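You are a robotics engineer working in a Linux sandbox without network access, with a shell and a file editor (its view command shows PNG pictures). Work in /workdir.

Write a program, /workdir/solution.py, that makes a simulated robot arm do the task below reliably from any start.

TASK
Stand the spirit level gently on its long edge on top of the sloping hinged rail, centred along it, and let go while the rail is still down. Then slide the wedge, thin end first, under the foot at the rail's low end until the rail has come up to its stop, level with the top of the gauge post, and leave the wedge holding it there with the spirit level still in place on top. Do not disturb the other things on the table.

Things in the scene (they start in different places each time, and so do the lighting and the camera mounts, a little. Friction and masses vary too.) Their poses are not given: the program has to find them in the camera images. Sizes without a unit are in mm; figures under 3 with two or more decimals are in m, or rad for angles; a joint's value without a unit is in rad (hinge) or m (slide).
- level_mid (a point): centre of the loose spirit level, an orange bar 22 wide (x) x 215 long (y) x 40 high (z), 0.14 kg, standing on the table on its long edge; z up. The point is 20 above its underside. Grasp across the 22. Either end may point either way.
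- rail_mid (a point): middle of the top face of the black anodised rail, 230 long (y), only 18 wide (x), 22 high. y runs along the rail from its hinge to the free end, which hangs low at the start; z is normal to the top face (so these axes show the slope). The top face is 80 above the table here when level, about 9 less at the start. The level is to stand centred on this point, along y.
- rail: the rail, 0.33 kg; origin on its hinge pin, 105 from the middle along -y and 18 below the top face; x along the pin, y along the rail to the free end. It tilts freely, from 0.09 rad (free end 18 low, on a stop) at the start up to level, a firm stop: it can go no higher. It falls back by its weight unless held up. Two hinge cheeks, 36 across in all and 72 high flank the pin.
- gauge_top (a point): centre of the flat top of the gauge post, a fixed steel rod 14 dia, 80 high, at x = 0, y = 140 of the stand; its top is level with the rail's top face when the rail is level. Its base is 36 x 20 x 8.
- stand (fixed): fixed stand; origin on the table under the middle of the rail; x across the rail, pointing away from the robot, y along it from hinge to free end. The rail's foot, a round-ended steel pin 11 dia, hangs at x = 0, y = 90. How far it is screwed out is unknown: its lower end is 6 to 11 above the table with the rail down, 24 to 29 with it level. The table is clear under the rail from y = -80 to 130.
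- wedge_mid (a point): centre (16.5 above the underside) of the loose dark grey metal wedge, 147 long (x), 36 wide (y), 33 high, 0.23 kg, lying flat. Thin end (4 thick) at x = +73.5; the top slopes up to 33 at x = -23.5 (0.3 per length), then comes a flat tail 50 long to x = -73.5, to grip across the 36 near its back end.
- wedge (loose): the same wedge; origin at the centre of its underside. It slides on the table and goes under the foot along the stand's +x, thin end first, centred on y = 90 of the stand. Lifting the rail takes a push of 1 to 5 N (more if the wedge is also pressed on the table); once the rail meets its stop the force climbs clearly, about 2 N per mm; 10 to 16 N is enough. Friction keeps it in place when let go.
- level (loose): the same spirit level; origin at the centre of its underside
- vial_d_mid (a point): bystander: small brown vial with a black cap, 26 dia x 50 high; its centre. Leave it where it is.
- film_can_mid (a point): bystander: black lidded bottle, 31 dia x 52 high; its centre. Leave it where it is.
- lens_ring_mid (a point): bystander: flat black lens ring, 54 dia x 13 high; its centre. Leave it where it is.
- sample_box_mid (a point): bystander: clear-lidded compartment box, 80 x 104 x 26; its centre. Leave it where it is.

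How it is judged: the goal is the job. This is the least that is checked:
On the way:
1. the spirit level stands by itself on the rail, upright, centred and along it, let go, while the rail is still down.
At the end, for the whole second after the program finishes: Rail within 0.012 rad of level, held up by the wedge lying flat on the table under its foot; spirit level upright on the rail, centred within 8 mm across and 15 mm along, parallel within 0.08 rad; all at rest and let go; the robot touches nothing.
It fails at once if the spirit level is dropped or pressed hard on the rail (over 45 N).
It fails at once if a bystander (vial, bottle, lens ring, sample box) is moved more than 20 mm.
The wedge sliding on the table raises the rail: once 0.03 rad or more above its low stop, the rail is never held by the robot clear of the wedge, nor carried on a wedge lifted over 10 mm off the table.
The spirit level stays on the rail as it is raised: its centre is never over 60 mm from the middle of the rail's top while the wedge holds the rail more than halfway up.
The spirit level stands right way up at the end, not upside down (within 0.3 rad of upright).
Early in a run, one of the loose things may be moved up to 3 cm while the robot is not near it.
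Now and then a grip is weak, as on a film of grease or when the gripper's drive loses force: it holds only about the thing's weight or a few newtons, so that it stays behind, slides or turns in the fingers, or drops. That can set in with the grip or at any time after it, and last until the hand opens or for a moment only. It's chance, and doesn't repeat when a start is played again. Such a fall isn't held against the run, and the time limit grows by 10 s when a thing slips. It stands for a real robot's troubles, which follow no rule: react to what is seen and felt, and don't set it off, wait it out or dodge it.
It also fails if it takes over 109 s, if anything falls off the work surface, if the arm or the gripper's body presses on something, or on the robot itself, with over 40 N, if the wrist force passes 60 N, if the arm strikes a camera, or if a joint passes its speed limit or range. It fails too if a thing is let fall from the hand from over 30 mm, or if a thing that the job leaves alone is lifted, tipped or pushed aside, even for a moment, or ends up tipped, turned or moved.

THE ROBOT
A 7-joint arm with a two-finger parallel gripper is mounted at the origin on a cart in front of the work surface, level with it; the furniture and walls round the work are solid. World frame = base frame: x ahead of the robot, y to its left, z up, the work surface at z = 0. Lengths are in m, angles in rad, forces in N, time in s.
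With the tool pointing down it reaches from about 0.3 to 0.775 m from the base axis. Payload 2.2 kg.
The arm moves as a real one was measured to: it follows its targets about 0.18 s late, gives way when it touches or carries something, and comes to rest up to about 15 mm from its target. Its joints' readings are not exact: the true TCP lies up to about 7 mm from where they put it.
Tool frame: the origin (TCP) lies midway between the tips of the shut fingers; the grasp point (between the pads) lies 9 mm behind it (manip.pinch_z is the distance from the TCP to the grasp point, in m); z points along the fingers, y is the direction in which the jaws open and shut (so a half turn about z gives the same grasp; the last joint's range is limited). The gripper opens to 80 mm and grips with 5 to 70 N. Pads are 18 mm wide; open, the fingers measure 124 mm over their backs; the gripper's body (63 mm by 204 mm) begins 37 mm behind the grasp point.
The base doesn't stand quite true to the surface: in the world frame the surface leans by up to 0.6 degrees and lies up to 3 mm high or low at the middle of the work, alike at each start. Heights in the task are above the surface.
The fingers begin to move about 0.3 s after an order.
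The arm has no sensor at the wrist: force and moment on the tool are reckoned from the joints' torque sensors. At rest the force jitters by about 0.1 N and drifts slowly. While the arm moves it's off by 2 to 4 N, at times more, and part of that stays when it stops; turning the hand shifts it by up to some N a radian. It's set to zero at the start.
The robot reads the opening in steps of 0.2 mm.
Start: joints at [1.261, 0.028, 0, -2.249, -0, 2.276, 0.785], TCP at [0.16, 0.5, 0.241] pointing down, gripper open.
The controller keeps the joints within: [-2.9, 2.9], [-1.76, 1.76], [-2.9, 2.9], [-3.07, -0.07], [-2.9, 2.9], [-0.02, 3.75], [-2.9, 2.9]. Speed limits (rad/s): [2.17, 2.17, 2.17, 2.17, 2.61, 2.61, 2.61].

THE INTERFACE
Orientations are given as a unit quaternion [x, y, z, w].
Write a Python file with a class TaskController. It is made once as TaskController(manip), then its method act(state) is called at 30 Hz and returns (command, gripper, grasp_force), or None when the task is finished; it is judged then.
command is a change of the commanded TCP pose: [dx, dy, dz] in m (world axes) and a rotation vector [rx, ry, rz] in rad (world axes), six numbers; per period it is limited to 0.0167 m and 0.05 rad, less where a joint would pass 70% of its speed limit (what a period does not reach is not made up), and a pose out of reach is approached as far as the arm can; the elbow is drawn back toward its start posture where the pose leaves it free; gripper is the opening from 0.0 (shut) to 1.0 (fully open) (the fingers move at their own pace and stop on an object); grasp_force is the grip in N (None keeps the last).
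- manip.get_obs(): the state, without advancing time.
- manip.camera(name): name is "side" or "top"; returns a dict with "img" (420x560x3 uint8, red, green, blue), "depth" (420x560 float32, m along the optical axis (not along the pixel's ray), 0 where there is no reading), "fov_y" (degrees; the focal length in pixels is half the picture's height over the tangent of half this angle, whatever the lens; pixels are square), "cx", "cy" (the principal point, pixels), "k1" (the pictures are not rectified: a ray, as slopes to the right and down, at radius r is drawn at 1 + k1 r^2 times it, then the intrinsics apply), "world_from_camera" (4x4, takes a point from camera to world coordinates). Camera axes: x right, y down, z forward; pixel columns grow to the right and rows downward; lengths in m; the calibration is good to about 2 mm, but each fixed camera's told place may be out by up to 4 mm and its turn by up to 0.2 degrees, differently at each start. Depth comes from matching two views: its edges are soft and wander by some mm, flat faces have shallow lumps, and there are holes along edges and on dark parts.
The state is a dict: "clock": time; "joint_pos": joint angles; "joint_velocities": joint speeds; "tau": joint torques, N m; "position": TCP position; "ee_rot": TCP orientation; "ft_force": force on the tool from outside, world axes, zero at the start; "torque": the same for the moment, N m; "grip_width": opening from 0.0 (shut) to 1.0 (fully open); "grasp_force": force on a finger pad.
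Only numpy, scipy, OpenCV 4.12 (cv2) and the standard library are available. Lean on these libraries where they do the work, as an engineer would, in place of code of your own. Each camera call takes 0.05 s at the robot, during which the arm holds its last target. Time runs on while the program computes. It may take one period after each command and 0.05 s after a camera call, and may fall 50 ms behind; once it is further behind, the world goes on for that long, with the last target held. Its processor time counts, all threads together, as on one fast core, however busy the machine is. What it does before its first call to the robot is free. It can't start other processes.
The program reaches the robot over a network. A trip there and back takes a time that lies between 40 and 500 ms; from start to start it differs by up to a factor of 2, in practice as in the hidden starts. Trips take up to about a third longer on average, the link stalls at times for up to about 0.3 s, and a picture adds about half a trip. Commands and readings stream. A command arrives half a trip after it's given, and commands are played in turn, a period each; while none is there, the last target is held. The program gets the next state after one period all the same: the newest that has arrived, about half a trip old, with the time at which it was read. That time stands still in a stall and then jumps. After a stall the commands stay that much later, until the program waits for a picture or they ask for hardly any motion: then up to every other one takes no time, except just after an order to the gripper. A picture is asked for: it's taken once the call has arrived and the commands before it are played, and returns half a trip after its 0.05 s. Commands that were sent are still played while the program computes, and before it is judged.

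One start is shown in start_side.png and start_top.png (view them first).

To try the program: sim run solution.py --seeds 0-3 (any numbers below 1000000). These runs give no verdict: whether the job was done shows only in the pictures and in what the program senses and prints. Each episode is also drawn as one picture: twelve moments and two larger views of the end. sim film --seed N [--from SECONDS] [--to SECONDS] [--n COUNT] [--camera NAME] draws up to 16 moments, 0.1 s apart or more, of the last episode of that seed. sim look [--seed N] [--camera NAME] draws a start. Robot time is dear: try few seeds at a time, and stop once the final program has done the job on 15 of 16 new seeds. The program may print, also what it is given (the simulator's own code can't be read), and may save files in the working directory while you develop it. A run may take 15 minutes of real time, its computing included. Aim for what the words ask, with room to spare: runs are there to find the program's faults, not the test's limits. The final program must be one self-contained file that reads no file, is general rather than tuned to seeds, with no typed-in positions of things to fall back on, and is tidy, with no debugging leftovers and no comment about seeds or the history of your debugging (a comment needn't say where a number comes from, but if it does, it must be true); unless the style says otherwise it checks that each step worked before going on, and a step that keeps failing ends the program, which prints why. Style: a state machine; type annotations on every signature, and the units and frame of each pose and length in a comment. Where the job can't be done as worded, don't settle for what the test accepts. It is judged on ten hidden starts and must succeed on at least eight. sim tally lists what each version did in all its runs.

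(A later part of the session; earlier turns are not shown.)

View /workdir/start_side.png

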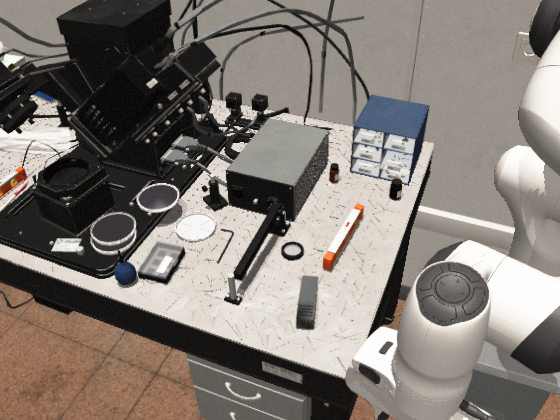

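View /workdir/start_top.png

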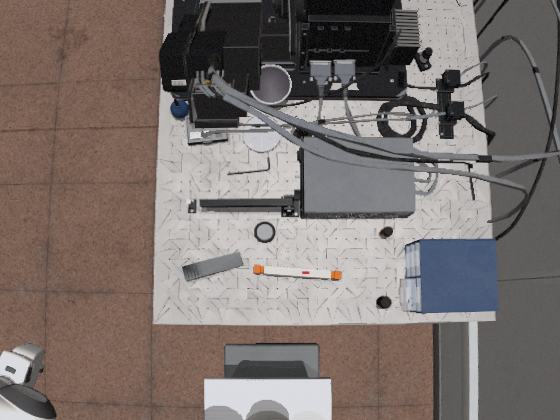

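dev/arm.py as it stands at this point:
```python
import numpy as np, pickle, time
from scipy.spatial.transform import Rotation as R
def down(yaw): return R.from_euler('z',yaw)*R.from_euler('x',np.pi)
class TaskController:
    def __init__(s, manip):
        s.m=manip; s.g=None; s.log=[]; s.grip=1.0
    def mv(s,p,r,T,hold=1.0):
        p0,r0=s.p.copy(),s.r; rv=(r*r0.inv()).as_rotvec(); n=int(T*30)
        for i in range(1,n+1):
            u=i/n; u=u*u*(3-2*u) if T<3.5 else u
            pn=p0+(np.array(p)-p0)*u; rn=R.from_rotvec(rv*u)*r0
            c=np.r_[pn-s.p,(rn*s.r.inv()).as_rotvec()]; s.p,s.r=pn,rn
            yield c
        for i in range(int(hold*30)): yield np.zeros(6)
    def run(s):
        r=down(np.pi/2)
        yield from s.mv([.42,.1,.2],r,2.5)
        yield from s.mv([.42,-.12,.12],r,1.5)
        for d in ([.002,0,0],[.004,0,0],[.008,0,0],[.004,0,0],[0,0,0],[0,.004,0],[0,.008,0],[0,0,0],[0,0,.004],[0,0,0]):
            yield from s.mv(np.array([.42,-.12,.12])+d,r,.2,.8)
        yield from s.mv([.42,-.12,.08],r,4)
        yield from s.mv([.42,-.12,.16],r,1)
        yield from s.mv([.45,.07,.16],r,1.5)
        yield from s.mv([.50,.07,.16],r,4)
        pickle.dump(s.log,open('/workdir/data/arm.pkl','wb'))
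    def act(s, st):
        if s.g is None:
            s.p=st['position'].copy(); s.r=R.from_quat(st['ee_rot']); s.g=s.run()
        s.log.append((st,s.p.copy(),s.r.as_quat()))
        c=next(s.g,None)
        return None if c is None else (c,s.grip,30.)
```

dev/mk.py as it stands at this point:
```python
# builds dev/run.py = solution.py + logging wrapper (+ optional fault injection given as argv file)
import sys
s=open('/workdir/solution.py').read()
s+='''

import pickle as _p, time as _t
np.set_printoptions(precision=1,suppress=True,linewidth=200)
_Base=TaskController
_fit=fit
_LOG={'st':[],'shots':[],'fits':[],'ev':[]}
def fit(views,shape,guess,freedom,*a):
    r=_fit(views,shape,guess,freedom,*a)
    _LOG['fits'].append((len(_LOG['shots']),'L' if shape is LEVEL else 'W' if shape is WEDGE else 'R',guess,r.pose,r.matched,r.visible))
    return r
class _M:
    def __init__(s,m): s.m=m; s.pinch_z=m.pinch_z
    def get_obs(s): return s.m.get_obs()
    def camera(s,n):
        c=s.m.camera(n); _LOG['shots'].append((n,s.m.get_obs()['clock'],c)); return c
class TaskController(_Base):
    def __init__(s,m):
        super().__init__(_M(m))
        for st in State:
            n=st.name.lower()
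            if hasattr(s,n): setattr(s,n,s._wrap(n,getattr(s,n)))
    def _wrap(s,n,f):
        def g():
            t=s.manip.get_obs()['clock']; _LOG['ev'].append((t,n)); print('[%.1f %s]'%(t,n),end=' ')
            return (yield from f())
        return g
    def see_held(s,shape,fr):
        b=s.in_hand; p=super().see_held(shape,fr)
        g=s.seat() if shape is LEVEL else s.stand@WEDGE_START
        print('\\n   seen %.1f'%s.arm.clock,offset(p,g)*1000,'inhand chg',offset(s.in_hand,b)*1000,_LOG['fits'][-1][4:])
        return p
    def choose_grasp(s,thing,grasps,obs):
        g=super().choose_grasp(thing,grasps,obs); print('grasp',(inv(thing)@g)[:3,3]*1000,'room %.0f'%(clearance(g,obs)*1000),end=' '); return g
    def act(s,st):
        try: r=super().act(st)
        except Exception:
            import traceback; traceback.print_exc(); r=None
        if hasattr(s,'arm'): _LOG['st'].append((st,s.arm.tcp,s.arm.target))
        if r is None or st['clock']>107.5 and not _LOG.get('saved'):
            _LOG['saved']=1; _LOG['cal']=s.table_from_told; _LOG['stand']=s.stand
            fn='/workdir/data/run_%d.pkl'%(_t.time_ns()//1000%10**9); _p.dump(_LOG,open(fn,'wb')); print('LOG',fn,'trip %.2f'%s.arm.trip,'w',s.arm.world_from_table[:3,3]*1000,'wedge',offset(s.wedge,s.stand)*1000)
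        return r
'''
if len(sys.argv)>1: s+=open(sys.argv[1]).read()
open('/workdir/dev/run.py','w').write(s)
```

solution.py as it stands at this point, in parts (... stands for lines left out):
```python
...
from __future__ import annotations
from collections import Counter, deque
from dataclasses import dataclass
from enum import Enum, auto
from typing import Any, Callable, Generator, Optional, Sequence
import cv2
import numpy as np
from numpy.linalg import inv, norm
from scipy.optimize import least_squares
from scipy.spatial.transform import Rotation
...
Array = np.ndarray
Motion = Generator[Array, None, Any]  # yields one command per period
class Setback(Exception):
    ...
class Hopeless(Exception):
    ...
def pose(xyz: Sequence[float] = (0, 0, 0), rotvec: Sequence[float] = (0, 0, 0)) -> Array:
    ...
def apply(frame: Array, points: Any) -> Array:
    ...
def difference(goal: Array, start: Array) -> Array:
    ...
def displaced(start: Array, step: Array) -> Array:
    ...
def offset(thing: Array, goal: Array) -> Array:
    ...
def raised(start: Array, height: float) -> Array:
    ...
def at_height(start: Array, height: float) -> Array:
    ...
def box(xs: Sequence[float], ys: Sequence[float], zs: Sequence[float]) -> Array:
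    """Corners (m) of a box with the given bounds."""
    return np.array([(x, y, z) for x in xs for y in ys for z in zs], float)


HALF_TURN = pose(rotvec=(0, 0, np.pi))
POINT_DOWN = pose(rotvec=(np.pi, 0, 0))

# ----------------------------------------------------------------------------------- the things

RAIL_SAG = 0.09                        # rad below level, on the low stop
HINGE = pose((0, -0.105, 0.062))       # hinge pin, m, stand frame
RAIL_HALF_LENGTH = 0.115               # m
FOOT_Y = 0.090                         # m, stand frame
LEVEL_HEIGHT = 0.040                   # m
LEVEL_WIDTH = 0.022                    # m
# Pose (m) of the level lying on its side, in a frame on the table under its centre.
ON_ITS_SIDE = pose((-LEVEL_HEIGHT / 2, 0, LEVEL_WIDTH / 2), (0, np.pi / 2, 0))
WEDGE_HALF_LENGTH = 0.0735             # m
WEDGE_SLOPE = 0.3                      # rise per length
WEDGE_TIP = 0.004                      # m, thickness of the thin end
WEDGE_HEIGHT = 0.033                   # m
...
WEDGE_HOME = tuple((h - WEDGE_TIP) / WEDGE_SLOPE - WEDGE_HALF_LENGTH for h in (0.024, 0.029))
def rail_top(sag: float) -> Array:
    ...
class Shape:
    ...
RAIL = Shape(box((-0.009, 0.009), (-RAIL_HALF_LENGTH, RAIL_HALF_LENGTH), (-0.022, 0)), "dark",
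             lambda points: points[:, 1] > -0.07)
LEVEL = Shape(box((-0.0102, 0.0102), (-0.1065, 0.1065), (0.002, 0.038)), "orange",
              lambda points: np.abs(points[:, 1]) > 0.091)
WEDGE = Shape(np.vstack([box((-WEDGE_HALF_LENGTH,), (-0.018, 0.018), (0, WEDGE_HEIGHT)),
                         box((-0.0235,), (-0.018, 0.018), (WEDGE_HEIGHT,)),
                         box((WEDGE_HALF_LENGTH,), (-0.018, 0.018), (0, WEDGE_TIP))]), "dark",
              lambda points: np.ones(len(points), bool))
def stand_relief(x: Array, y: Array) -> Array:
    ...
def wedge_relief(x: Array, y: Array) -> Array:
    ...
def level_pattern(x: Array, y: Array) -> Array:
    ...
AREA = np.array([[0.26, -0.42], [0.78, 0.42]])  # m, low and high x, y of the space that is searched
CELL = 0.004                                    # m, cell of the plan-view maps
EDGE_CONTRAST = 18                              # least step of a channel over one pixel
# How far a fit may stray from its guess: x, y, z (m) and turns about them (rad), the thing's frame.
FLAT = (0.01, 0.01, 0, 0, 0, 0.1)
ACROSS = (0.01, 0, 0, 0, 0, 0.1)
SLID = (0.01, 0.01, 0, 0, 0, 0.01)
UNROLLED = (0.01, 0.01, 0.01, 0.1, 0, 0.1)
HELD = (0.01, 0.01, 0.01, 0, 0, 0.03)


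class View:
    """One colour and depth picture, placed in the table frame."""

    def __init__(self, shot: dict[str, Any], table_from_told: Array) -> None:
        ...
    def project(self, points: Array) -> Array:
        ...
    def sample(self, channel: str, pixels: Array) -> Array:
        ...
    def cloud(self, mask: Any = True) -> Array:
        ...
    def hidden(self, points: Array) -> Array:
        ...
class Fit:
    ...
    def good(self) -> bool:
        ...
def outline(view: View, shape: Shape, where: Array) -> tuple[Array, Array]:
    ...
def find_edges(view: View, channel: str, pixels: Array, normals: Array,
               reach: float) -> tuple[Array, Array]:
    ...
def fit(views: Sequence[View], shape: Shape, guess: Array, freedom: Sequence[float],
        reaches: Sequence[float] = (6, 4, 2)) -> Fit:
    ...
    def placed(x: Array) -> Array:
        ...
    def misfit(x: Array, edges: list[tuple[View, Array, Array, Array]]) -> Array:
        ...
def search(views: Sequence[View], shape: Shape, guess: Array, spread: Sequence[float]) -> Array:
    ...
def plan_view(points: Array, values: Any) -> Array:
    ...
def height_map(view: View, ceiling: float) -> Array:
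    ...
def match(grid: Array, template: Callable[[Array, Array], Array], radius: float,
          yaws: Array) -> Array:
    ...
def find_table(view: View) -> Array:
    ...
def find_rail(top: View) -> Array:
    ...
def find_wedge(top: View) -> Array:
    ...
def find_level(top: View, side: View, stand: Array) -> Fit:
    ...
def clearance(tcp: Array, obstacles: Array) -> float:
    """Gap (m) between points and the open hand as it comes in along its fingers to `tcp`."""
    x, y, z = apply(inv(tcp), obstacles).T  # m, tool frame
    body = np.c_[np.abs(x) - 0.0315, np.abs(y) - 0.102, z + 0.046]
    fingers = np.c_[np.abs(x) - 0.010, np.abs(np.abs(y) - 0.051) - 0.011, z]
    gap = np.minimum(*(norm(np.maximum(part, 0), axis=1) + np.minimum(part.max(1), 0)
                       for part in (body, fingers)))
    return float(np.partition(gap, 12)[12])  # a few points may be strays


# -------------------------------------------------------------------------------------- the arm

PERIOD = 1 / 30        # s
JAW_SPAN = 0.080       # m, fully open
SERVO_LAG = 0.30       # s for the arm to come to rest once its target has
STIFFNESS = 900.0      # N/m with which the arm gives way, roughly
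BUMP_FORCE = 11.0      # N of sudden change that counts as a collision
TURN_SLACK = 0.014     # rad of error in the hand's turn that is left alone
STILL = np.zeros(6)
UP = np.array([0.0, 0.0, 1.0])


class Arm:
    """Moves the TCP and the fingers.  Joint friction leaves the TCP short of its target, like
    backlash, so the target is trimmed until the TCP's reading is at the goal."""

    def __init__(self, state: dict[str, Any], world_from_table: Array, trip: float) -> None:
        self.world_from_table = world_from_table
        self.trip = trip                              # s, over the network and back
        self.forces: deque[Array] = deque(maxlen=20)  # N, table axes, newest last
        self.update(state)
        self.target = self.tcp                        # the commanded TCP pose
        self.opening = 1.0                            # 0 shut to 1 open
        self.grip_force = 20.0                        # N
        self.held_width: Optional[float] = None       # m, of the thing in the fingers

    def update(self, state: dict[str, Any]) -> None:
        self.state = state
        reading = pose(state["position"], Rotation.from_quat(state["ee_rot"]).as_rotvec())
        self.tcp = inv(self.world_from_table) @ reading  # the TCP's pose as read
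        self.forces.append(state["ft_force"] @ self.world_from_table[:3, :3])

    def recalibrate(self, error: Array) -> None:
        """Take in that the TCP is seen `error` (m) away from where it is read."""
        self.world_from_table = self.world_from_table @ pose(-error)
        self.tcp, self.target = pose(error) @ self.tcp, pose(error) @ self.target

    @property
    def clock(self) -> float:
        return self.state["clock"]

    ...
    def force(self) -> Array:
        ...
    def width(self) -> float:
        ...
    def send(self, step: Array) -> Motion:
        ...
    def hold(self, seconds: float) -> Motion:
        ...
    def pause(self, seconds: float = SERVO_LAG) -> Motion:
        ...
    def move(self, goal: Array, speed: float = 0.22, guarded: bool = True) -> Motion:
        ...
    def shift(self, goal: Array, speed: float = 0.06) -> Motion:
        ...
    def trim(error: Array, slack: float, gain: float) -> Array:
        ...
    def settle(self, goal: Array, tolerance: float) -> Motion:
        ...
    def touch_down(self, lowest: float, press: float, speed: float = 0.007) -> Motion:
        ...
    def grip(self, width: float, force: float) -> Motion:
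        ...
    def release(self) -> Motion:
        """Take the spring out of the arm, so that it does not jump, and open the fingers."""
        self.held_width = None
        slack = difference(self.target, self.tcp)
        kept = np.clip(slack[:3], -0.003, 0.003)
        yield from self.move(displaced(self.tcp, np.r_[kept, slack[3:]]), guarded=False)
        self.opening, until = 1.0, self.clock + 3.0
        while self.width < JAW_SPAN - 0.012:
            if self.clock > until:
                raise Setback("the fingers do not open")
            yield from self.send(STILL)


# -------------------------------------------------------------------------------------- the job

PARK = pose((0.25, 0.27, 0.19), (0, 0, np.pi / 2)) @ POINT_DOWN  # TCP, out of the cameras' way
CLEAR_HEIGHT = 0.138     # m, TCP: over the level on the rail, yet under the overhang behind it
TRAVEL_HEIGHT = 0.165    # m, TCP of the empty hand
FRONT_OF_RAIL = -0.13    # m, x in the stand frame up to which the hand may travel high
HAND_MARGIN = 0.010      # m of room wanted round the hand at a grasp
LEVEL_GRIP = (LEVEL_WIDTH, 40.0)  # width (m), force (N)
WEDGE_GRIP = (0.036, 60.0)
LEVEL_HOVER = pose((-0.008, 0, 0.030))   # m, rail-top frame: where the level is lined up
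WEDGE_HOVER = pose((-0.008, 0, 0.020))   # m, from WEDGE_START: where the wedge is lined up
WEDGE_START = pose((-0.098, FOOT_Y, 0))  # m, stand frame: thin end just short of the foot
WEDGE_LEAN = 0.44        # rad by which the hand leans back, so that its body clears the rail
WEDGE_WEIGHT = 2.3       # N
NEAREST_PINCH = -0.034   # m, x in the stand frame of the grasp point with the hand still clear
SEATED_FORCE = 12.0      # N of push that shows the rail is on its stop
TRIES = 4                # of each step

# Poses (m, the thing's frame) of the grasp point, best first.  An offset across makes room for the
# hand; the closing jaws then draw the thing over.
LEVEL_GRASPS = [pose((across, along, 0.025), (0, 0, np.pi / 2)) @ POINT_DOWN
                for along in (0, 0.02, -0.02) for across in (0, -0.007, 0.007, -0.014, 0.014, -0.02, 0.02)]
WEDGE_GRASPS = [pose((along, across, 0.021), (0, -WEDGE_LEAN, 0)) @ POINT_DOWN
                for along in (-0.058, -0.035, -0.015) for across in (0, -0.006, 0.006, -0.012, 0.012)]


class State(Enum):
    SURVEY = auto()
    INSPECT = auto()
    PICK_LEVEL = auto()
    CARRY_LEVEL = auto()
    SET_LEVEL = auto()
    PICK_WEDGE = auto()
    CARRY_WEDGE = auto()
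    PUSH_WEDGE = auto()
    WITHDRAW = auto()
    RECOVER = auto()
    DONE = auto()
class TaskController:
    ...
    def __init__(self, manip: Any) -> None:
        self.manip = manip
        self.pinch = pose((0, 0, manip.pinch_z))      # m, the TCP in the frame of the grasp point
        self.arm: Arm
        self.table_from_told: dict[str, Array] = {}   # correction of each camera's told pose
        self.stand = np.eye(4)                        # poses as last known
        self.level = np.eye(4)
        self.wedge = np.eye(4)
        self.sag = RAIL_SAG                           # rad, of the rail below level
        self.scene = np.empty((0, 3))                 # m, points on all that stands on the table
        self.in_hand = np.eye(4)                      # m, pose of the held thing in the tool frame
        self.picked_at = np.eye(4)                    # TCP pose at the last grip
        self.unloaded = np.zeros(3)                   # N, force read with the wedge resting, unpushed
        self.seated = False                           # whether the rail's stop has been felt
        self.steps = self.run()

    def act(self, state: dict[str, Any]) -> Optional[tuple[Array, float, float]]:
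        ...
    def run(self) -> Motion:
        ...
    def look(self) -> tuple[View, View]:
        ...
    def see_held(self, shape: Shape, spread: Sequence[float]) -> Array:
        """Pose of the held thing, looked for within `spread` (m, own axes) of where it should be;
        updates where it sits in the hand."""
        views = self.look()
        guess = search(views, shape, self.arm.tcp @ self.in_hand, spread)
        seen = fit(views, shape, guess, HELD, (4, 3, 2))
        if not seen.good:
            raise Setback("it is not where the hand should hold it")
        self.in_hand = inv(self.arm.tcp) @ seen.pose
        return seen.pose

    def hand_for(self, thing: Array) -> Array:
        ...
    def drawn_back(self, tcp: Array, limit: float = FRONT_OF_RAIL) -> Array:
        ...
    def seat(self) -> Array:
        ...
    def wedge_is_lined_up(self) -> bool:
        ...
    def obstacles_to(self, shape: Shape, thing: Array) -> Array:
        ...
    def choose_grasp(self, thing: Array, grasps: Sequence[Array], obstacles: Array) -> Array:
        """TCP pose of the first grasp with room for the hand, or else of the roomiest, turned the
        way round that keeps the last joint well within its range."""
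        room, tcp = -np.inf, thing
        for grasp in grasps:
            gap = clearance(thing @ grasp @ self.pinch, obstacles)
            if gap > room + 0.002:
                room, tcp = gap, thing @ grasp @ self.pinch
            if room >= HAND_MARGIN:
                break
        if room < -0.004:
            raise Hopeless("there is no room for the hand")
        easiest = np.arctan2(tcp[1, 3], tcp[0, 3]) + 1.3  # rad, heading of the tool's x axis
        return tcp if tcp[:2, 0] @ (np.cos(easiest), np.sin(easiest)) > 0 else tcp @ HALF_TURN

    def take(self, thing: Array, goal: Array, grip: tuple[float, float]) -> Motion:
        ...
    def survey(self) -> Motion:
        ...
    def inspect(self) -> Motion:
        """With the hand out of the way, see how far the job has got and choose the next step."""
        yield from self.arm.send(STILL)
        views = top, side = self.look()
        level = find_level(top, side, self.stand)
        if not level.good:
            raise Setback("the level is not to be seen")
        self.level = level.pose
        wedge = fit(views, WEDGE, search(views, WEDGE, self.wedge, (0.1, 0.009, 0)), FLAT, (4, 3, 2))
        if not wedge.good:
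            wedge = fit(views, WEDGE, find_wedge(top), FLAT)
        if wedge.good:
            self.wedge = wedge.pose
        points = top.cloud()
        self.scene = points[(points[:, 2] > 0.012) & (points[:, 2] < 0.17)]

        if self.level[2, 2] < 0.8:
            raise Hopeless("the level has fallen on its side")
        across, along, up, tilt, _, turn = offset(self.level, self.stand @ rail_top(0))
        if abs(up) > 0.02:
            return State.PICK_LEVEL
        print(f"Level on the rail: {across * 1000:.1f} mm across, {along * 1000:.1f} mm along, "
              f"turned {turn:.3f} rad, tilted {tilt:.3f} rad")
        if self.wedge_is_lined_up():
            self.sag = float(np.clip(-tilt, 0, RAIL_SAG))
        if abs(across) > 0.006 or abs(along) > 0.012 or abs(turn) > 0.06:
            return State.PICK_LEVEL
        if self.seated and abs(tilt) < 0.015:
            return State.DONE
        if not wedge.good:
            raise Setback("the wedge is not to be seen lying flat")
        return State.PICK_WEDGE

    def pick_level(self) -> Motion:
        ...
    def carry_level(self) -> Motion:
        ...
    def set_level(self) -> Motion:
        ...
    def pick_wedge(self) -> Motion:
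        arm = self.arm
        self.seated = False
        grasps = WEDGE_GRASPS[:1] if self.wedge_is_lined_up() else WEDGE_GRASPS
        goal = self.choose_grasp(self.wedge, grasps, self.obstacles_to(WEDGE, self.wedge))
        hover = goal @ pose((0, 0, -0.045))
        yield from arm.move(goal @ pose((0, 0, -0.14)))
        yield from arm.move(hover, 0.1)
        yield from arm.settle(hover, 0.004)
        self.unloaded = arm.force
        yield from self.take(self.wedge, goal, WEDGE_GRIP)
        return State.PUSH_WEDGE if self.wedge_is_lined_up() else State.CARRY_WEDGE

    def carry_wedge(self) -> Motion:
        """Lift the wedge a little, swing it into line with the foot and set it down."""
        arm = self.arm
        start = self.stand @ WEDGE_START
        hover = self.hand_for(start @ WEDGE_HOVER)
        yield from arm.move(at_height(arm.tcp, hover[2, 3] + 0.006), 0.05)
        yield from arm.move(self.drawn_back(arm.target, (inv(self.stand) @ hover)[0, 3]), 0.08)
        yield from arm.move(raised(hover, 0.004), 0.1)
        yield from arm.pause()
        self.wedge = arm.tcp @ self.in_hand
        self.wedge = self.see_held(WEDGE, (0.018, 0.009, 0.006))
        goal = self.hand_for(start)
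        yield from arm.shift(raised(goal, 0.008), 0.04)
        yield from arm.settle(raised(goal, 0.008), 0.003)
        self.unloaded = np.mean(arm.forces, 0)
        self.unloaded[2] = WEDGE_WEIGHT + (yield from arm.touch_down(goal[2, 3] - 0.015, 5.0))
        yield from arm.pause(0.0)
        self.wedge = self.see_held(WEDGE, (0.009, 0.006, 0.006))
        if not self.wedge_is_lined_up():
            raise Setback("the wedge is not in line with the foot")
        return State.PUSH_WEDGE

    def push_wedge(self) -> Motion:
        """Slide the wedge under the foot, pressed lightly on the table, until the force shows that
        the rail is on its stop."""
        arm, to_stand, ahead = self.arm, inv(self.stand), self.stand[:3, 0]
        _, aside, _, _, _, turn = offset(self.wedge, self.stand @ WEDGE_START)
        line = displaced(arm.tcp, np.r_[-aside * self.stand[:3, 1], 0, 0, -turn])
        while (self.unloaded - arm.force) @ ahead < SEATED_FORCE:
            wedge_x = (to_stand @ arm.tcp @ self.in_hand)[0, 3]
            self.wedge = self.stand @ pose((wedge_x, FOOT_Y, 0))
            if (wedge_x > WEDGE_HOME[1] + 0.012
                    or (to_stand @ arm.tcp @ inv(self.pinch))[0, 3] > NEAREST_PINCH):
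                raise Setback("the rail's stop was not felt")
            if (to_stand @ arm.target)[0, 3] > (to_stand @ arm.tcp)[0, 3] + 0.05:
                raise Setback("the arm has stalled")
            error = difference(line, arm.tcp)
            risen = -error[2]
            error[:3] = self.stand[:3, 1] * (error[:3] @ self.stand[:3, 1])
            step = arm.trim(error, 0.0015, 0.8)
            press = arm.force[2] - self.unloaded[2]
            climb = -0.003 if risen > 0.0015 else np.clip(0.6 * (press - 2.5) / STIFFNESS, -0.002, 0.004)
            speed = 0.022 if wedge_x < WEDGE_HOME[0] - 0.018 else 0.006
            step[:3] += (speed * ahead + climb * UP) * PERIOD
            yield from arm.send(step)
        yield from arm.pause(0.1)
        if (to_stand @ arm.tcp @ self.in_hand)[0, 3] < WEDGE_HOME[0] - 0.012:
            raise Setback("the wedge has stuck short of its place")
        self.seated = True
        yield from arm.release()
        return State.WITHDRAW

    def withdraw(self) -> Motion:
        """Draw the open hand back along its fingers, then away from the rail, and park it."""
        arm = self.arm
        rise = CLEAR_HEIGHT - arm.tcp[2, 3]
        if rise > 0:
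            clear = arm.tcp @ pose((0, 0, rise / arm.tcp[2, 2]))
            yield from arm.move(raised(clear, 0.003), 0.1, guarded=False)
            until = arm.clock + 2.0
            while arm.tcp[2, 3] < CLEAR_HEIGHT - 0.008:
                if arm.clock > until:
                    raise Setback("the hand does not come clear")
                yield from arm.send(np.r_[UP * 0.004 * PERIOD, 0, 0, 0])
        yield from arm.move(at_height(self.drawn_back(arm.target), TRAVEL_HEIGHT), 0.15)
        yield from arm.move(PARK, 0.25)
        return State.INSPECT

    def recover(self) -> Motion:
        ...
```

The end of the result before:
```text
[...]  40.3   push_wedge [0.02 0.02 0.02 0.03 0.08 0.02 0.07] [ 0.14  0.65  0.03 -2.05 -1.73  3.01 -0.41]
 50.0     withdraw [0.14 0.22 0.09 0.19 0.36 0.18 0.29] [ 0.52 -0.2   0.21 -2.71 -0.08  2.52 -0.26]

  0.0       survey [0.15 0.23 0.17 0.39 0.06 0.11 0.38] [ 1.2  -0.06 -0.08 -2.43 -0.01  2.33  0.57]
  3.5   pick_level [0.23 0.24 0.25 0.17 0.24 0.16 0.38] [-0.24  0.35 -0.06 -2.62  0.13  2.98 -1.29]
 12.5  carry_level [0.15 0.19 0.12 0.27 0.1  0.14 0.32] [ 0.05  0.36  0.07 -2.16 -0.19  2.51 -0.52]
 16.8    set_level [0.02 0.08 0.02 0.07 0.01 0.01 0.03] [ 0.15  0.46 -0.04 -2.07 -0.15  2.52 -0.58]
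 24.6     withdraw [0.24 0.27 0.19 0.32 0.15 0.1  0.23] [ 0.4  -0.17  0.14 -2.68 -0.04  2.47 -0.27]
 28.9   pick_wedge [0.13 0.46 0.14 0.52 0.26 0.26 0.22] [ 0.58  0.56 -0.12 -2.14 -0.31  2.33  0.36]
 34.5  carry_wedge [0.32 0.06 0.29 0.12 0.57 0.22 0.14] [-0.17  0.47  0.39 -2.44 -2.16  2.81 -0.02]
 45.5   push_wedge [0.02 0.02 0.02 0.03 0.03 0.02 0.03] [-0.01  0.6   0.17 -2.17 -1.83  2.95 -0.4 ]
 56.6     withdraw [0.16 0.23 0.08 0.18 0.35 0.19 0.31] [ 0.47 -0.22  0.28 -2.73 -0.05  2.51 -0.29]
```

```bash
cd /workdir; cat > dev/ed.py <<'E'
s=open('/workdir/solution.py').read()
def rep(a,b):
    global s
    assert s.count(a)==1,(s.count(a),a)
    s=s.replace(a,b)
def between(a,b,new):
    global s
    i=s.index(a); j=s.index(b,i) if b else len(s)
    s=s[:i]+new+s[j:]
def save(): open('/workdir/solution.py','w').write(s)
E
python3 - <<'E'
exec(open('dev/ed.py').read())
rep("WEDGE_LEAN = 0.44        # rad by which the hand leans back, so that its body clears the rail",
    "WEDGE_LEAN = 0.15        # rad the hand leans back from the rail; much more straightens the wrist")
rep("NEAREST_PINCH = -0.034 ","NEAREST_PINCH = -0.041 ")
rep("WEDGE_HOVER = pose((-0.008, 0, 0.020))   # m, from WEDGE_START: where the wedge is lined up",
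    "WEDGE_HOVER = pose((-0.008, 0.012, 0.026))  # m, from WEDGE_START: where the wedge is lined up")
rep("pose((along, across, 0.021), (0, -WEDGE_LEAN, 0))","pose((along, across, 0.020), (0, -WEDGE_LEAN, 0))")
rep("(-0.058, -0.035, -0.015)","(-0.059, -0.035, -0.015)")
rep("HELD = (0.01, 0.01, 0.01, 0, 0, 0.03)","HELD = (0.01, 0.01, 0.01, 0, 0, 0.06)")
rep("seen = fit(views, shape, guess, HELD, (4, 3, 2))","seen = fit(views, shape, guess, HELD, (5, 4, 3, 2))")
rep('''    @property
    def clock(''','''    def resync(self) -> None:
        """At rest in the air: forget any part of the target that the controller cannot have taken."""
        limit = np.repeat([0.015, 0.04], 3)
        self.target = displaced(self.tcp, np.clip(difference(self.target, self.tcp), -limit, limit))

    @property
    def clock(''')
rep('''        views = top, side = self.look()
''','''        views = top, side = self.look()
        self.arm.resync()
''')
rep('''        if self.wedge_is_lined_up():
            self.sag = float(np.clip(-tilt, 0, RAIL_SAG))
''','''        if not self.pushed:
            self.tilt_error = float(np.clip(tilt + RAIL_SAG, -0.012, 0.012))
        self.sag = float(np.clip(self.tilt_error - tilt, 0, RAIL_SAG))
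''')
rep("if self.seated and abs(tilt) < 0.015:","if self.seated and self.sag < 0.011:")
rep('''        self.seated = False                           # whether''','''        self.tilt_error = 0.0                         # rad, in the level's tilt as seen on the rail
        self.pushed = False                           # whether the rail may have left its low stop
        self.seated = False                           # whether''')
rep('''        arm, to_stand, ahead = self.arm, inv(self.stand), self.stand[:3, 0]
''','''        arm, to_stand, ahead = self.arm, inv(self.stand), self.stand[:3, 0]
        self.pushed = True
''')
rep('''        hover = goal @ pose((0, 0, -0.045))
        yield from arm.move(goal @ pose((0, 0, -0.14)))
''','''        hover = self.drawn_back(goal, BESIDE_RAIL) @ pose((0, 0, -0.045))
        yield from arm.move(hover @ pose((0, 0, -0.09)), 0.2)
''')
rep("FRONT_OF_RAIL = -0.13 ","BESIDE_RAIL = -0.072     # m, x in the stand frame up to which it may rise or sink beside the rail\nFRONT_OF_RAIL = -0.13 ")
rep('''        yield from arm.move(at_height(arm.tcp, hover[2, 3] + 0.006), 0.05)
''','''        yield from arm.move(at_height(arm.tcp, hover[2, 3] + 0.008), 0.05)
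''')
rep("yield from arm.move(raised(hover, 0.004), 0.1)","yield from arm.move(raised(hover, 0.006), 0.1)")
rep('''            raise Setback("the wedge is not in line with the foot")
''','''            raise Setback("the wedge is not in line with the foot")
        if not -0.069 < (inv(self.in_hand) @ inv(self.pinch))[0, 3] < -0.054:
            yield from arm.release()  # take it nearer its back end, or the hand would reach the rail
            goal = self.choose_grasp(self.wedge, WEDGE_GRASPS[:1], self.obstacles_to(WEDGE, self.wedge))
            yield from self.take(self.wedge, goal, WEDGE_GRIP)
''')
rep('''            goal = self.choose_grasp(self.wedge, WEDGE_GRASPS[:1], self.obstacles_to(WEDGE, self.wedge))
            yield from self.take(self.wedge, goal, WEDGE_GRIP)
''','''            goal = nearest_way_round(self.wedge @ WEDGE_GRASPS[0] @ self.pinch, arm.tcp[:3, 0])
            yield from self.take(self.wedge, goal, WEDGE_GRIP)
''')
rep('''        return tcp if tcp[:2, 0] @ (np.cos(easiest), np.sin(easiest)) > 0 else tcp @ HALF_TURN''',
'''        return nearest_way_round(tcp, (np.cos(easiest), np.sin(easiest), 0))''')
rep('''

# ----------------------------------------------------------------------------------- the things''','''


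def nearest_way_round(frame: Array, direction: Sequence[float]) -> Array:
    """`frame`, or its half turn about its own z if that brings its x axis nearer to `direction`."""
    return frame if frame[:3, 0] @ direction > 0 else frame @ HALF_TURN


# ----------------------------------------------------------------------------------- the things''')
rep('''        rise = CLEAR_HEIGHT - arm.tcp[2, 3]
        if rise > 0:
            clear = arm.tcp @ pose((0, 0, rise / arm.tcp[2, 2]))
''','''        start = arm.tcp
        if start[2, 3] < 0.06 and abs(start[:3, 1] @ self.stand[:3, 0]) < 0.3:  # astride the wedge
            start = self.drawn_back(start, BESIDE_RAIL)
            yield from arm.move(raised(start, 0.006), 0.06, guarded=False)
        rise = CLEAR_HEIGHT - start[2, 3]
        if rise > 0:
            clear = start @ pose((0, 0, rise / start[2, 2]))
''')
rep("        yield from arm.move(self.drawn_back(arm.target, (inv(self.stand) @ hover)[0, 3]), 0.08)",
    "        yield from arm.move(self.drawn_back(arm.target, min((inv(self.stand) @ hover)[0, 3], -0.14)), 0.08)")
save()
m=open('dev/mk.py').read()
m=m.replace("offset(s.in_hand,b)*1000,","offset(s.in_hand,b)*1000,'pinch',(inv(s.in_hand)@inv(s.pinch))[:3,3]*1000,")
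open('dev/mk.py','w').write(m)
E
python3 dev/mk.py; time sim run dev/run.py --seeds 1,4-6
```

```text
seed 1: ran (70.92 s, 1.5 s of it while the program computed)
  peaks (forces smoothed over 0.04 s; joint_speed as a share of its limit): {'wrist_N': 13.29, 'joint_speed': 0.55}
  printed:
    [0.0 survey] [2.3 inspect] [3.6 pick_level] grasp [-0.   0.  16.2] room 16 The level has been moved
    grasp [ 0.   0.  16.2] room 25 [12.6 carry_level] [17.1 set_level] 
       seen 18.1 [-17.1  -0.7  28.2  -6.4  -9.5  -9.5] inhand chg [-4.8  0.  -0.4  0.   0.  -0.8] pinch [ 4.8 -1.8 26.1] (59, 67)
    
       seen 23.3 [ -2.   -0.7   0.2  -5.6  12.  -11.5] inhand chg [-0.1 -0.4 -0.5 -0.   0.  -2.3] pinch [ 4.9 -1.4 26.6] (58, 64)
    [24.8 withdraw] [27.9 inspect] Level on the rail: -2.4 mm across, 0.3 mm along, turned -0.017 rad, tilted -0.098 rad
    [29.1 pick_wedge] grasp [-33.7   0.   11.3] room 13 [34.7 carry_wedge] 
       seen 40.1 [-4.1 11.8 19.4 -5.3 13.5  5. ] inhand chg [ 1.  -0.6 -2.3 -0.   0.  22.4] pinch [-35.4   1.3  24.3] (158, 172)
    
       seen 47.2 [  0.    0.7  -1.4  11.1 -14.5  -7.3] inhand chg [-0.3  0.1 -0.3 -0.  -0.  -6.2] pinch [-35.2   1.1  24.6] (142, 170)
    [52.4 push_wedge] [63.5 withdraw] [68.2 inspect] Level on the rail: -2.2 mm across, -1.5 mm along, turned -0.017 rad, tilted -0.013 rad
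    Done after 69.2 s
    LOG /workdir/data/run_674617819.pkl trip 0.28 w [ 4.9  0.6 -2.7] wedge [  3.9  92.    0.   -0.    0.  -11.3]
seed 4: ran (60.3 s, 1.52 s of it while the program computed)
  peaks (forces smoothed over 0.04 s; joint_speed as a share of its limit): {'wrist_N': 15.14, 'joint_speed': 0.56}
  printed:
    [0.0 survey] [2.0 inspect] [3.0 pick_level] grasp [ 0.  -0.  16.2] room 11 The level has been moved
    grasp [ 0.   0.  16.2] room 19 [11.2 carry_level] [15.6 set_level] 
       seen 16.2 [-19.3  -0.1  29.5  -4.9 -10.5 -22.9] inhand chg [-7.   0.4  1.1 -0.  -0.  -0.8] pinch [ 7.  -1.3 25.1] (60, 72)
    
       seen 20.8 [-1.  -2.2  1.9 -6.   7.1 -2.3] inhand chg [-0.4 -0.6 -0.5  0.   0.  -5.6] pinch [ 7.4 -0.7 25.6] (62, 66)
    [22.1 withdraw] [25.1 inspect] Level on the rail: -0.2 mm across, -0.7 mm along, turned 0.003 rad, tilted -0.089 rad
    [26.1 pick_wedge] grasp [-57.7   0.   11.3] room 80 [31.6 carry_wedge] 
       seen 35.4 [ -4.8   7.7  29.4 -11.7   1.3 -50.3] inhand chg [  1.3  -3.4  -1.2   0.    0.  -31.5] pinch [-60.4   1.5  23.7] (136, 175)
    
       seen 41.1 [ 1.   1.3  0.5 15.8 -5.3 11.1] inhand chg [-0.5 -0.9  1.4  0.   0.  10.9] pinch [-59.8   3.   22.3] (175, 175)
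    [41.1 push_wedge] [53.7 withdraw] [57.9 inspect] Level on the rail: -0.6 mm across, -2.0 mm along, turned 0.004 rad, tilted 0.002 rad
    Done after 58.5 s
    LOG /workdir/data/run_669229830.pkl trip 0.18 w [ 7.3 -0.9 -2.1] wedge [ 4.2 91.4  0.  -0.   0.  11.1]
seed 5: ran (63.18 s, 1.48 s of it while the program computed)
  peaks (forces smoothed over 0.04 s; joint_speed as a share of its limit): {'wrist_N': 14.69, 'joint_speed': 0.56}
  printed:
    [0.0 survey] [2.3 inspect] [3.6 pick_level] grasp [-0.   0.  16.2] room 17 The level has been moved
    grasp [-14.    0.   16.2] room 10 [11.9 carry_level] [16.8 set_level] 
       seen 17.9 [-16.4  -2.8  27.4  -7.1 -10.6 -16.4] inhand chg [-4.2 -1.5 -0.7  0.   0.   4.6] pinch [ 4.2 -0.2 28. ] (68, 75)
    
       seen 23.1 [-1.9 -1.3  0.4 -5.2 10.3 -4.2] inhand chg [-0.6 -0.4 -0.5 -0.  -0.  -7. ] pinch [ 4.7  0.3 28.5] (64, 65)
    [24.6 withdraw] [27.6 inspect] Level on the rail: -1.7 mm across, -0.1 mm along, turned -0.006 rad, tilted -0.105 rad
    [28.9 pick_wedge] grasp [-57.7   0.   11.3] room 100 [34.6 carry_wedge] 
       seen 38.5 [-15.7   2.8  29.8  -8.6   6.  -47. ] inhand chg [ -1.4  -4.1  -1.7   0.    0.  -27.8] pinch [-57.4   2.6  23.9] (180, 180)
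    
       seen 44.4 [ 1.9  2.6 -0.6 14.  -4.  -5.6] inhand chg [ 0.1 -0.1 -0.2 -0.   0.  -5.6] pinch [-57.5   2.3  24.1] (174, 174)
    [44.4 push_wedge] [55.9 withdraw] [60.3 inspect] Level on the rail: -1.5 mm across, -1.5 mm along, turned -0.002 rad, tilted -0.009 rad
    Done after 61.4 s
    LOG /workdir/data/run_669787925.pkl trip 0.28 w [ 4.7 -0.3 -3.2] wedge [ 4.5 90.8  0.   0.   0.   4. ]
seed 6: ran (62.63 s, 1.51 s of it while the program computed)
  peaks (forces smoothed over 0.04 s; joint_speed as a share of its limit): {'wrist_N': 14.95, 'joint_speed': 0.55}
  printed:
    [0.0 survey] [2.1 inspect] [3.2 pick_level] grasp [ 0.   0.  16.2] room 30 The level has been moved
    grasp [ 0.   0.  16.2] room 47 [11.8 carry_level] [16.4 set_level] 
       seen 17.3 [-16.2   1.6  29.3  -3.6  -9.3 -24.5] inhand chg [ -3.9   1.7   0.6   0.   -0.  -12.1] pinch [ 3.9 -2.9 25.3] (61, 69)
    
       seen 22.0 [-1.9 -0.9  1.3 -9.  12.1 -7.7] inhand chg [-0.2 -0.1 -0.3  0.  -0.  -2.2] pinch [ 4.1 -2.8 25.6] (58, 63)
    [23.4 withdraw] [26.4 inspect] Level on the rail: -1.5 mm across, 0.2 mm along, turned -0.009 rad, tilted -0.090 rad
    [27.5 pick_wedge] grasp [-57.7   0.   11.3] room 60 [32.8 carry_wedge] 
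       seen 36.8 [ -3.2   7.6  18.3  -8.2  12.6 -30.3] inhand chg [  1.9  -3.6  -3.5   0.    0.  -13.2] pinch [-60.5   2.8  26.1] (168, 183)
    
       seen 43.3 [ -1.3   2.1  -0.4  13.8 -10.5  -3.3] inhand chg [-1.2  0.9  1.7  0.  -0.  -2.9] pinch [-59.3   1.7  24.5] (179, 182)
    [43.3 push_wedge] [55.4 withdraw] [60.0 inspect] Level on the rail: -1.3 mm across, -1.5 mm along, turned -0.009 rad, tilted 0.000 rad
    Done after 60.9 s
    LOG /workdir/data/run_671520091.pkl trip 0.22 w [ 4.1  0.5 -2.5] wedge [ 6.9 91.   0.   0.  -0.  -0. ]
seed 1 drawn, picture: /workdir/pics/film_25_1.png
seed 4 drawn, picture: /workdir/pics/film_25_4.png
seed 5 drawn, picture: /workdir/pics/film_25_5.png
seed 6 drawn, picture: /workdir/pics/film_25_6.png
4 run

real	1m7.890s
user	0m0.024s
sys	0m0.007s
```

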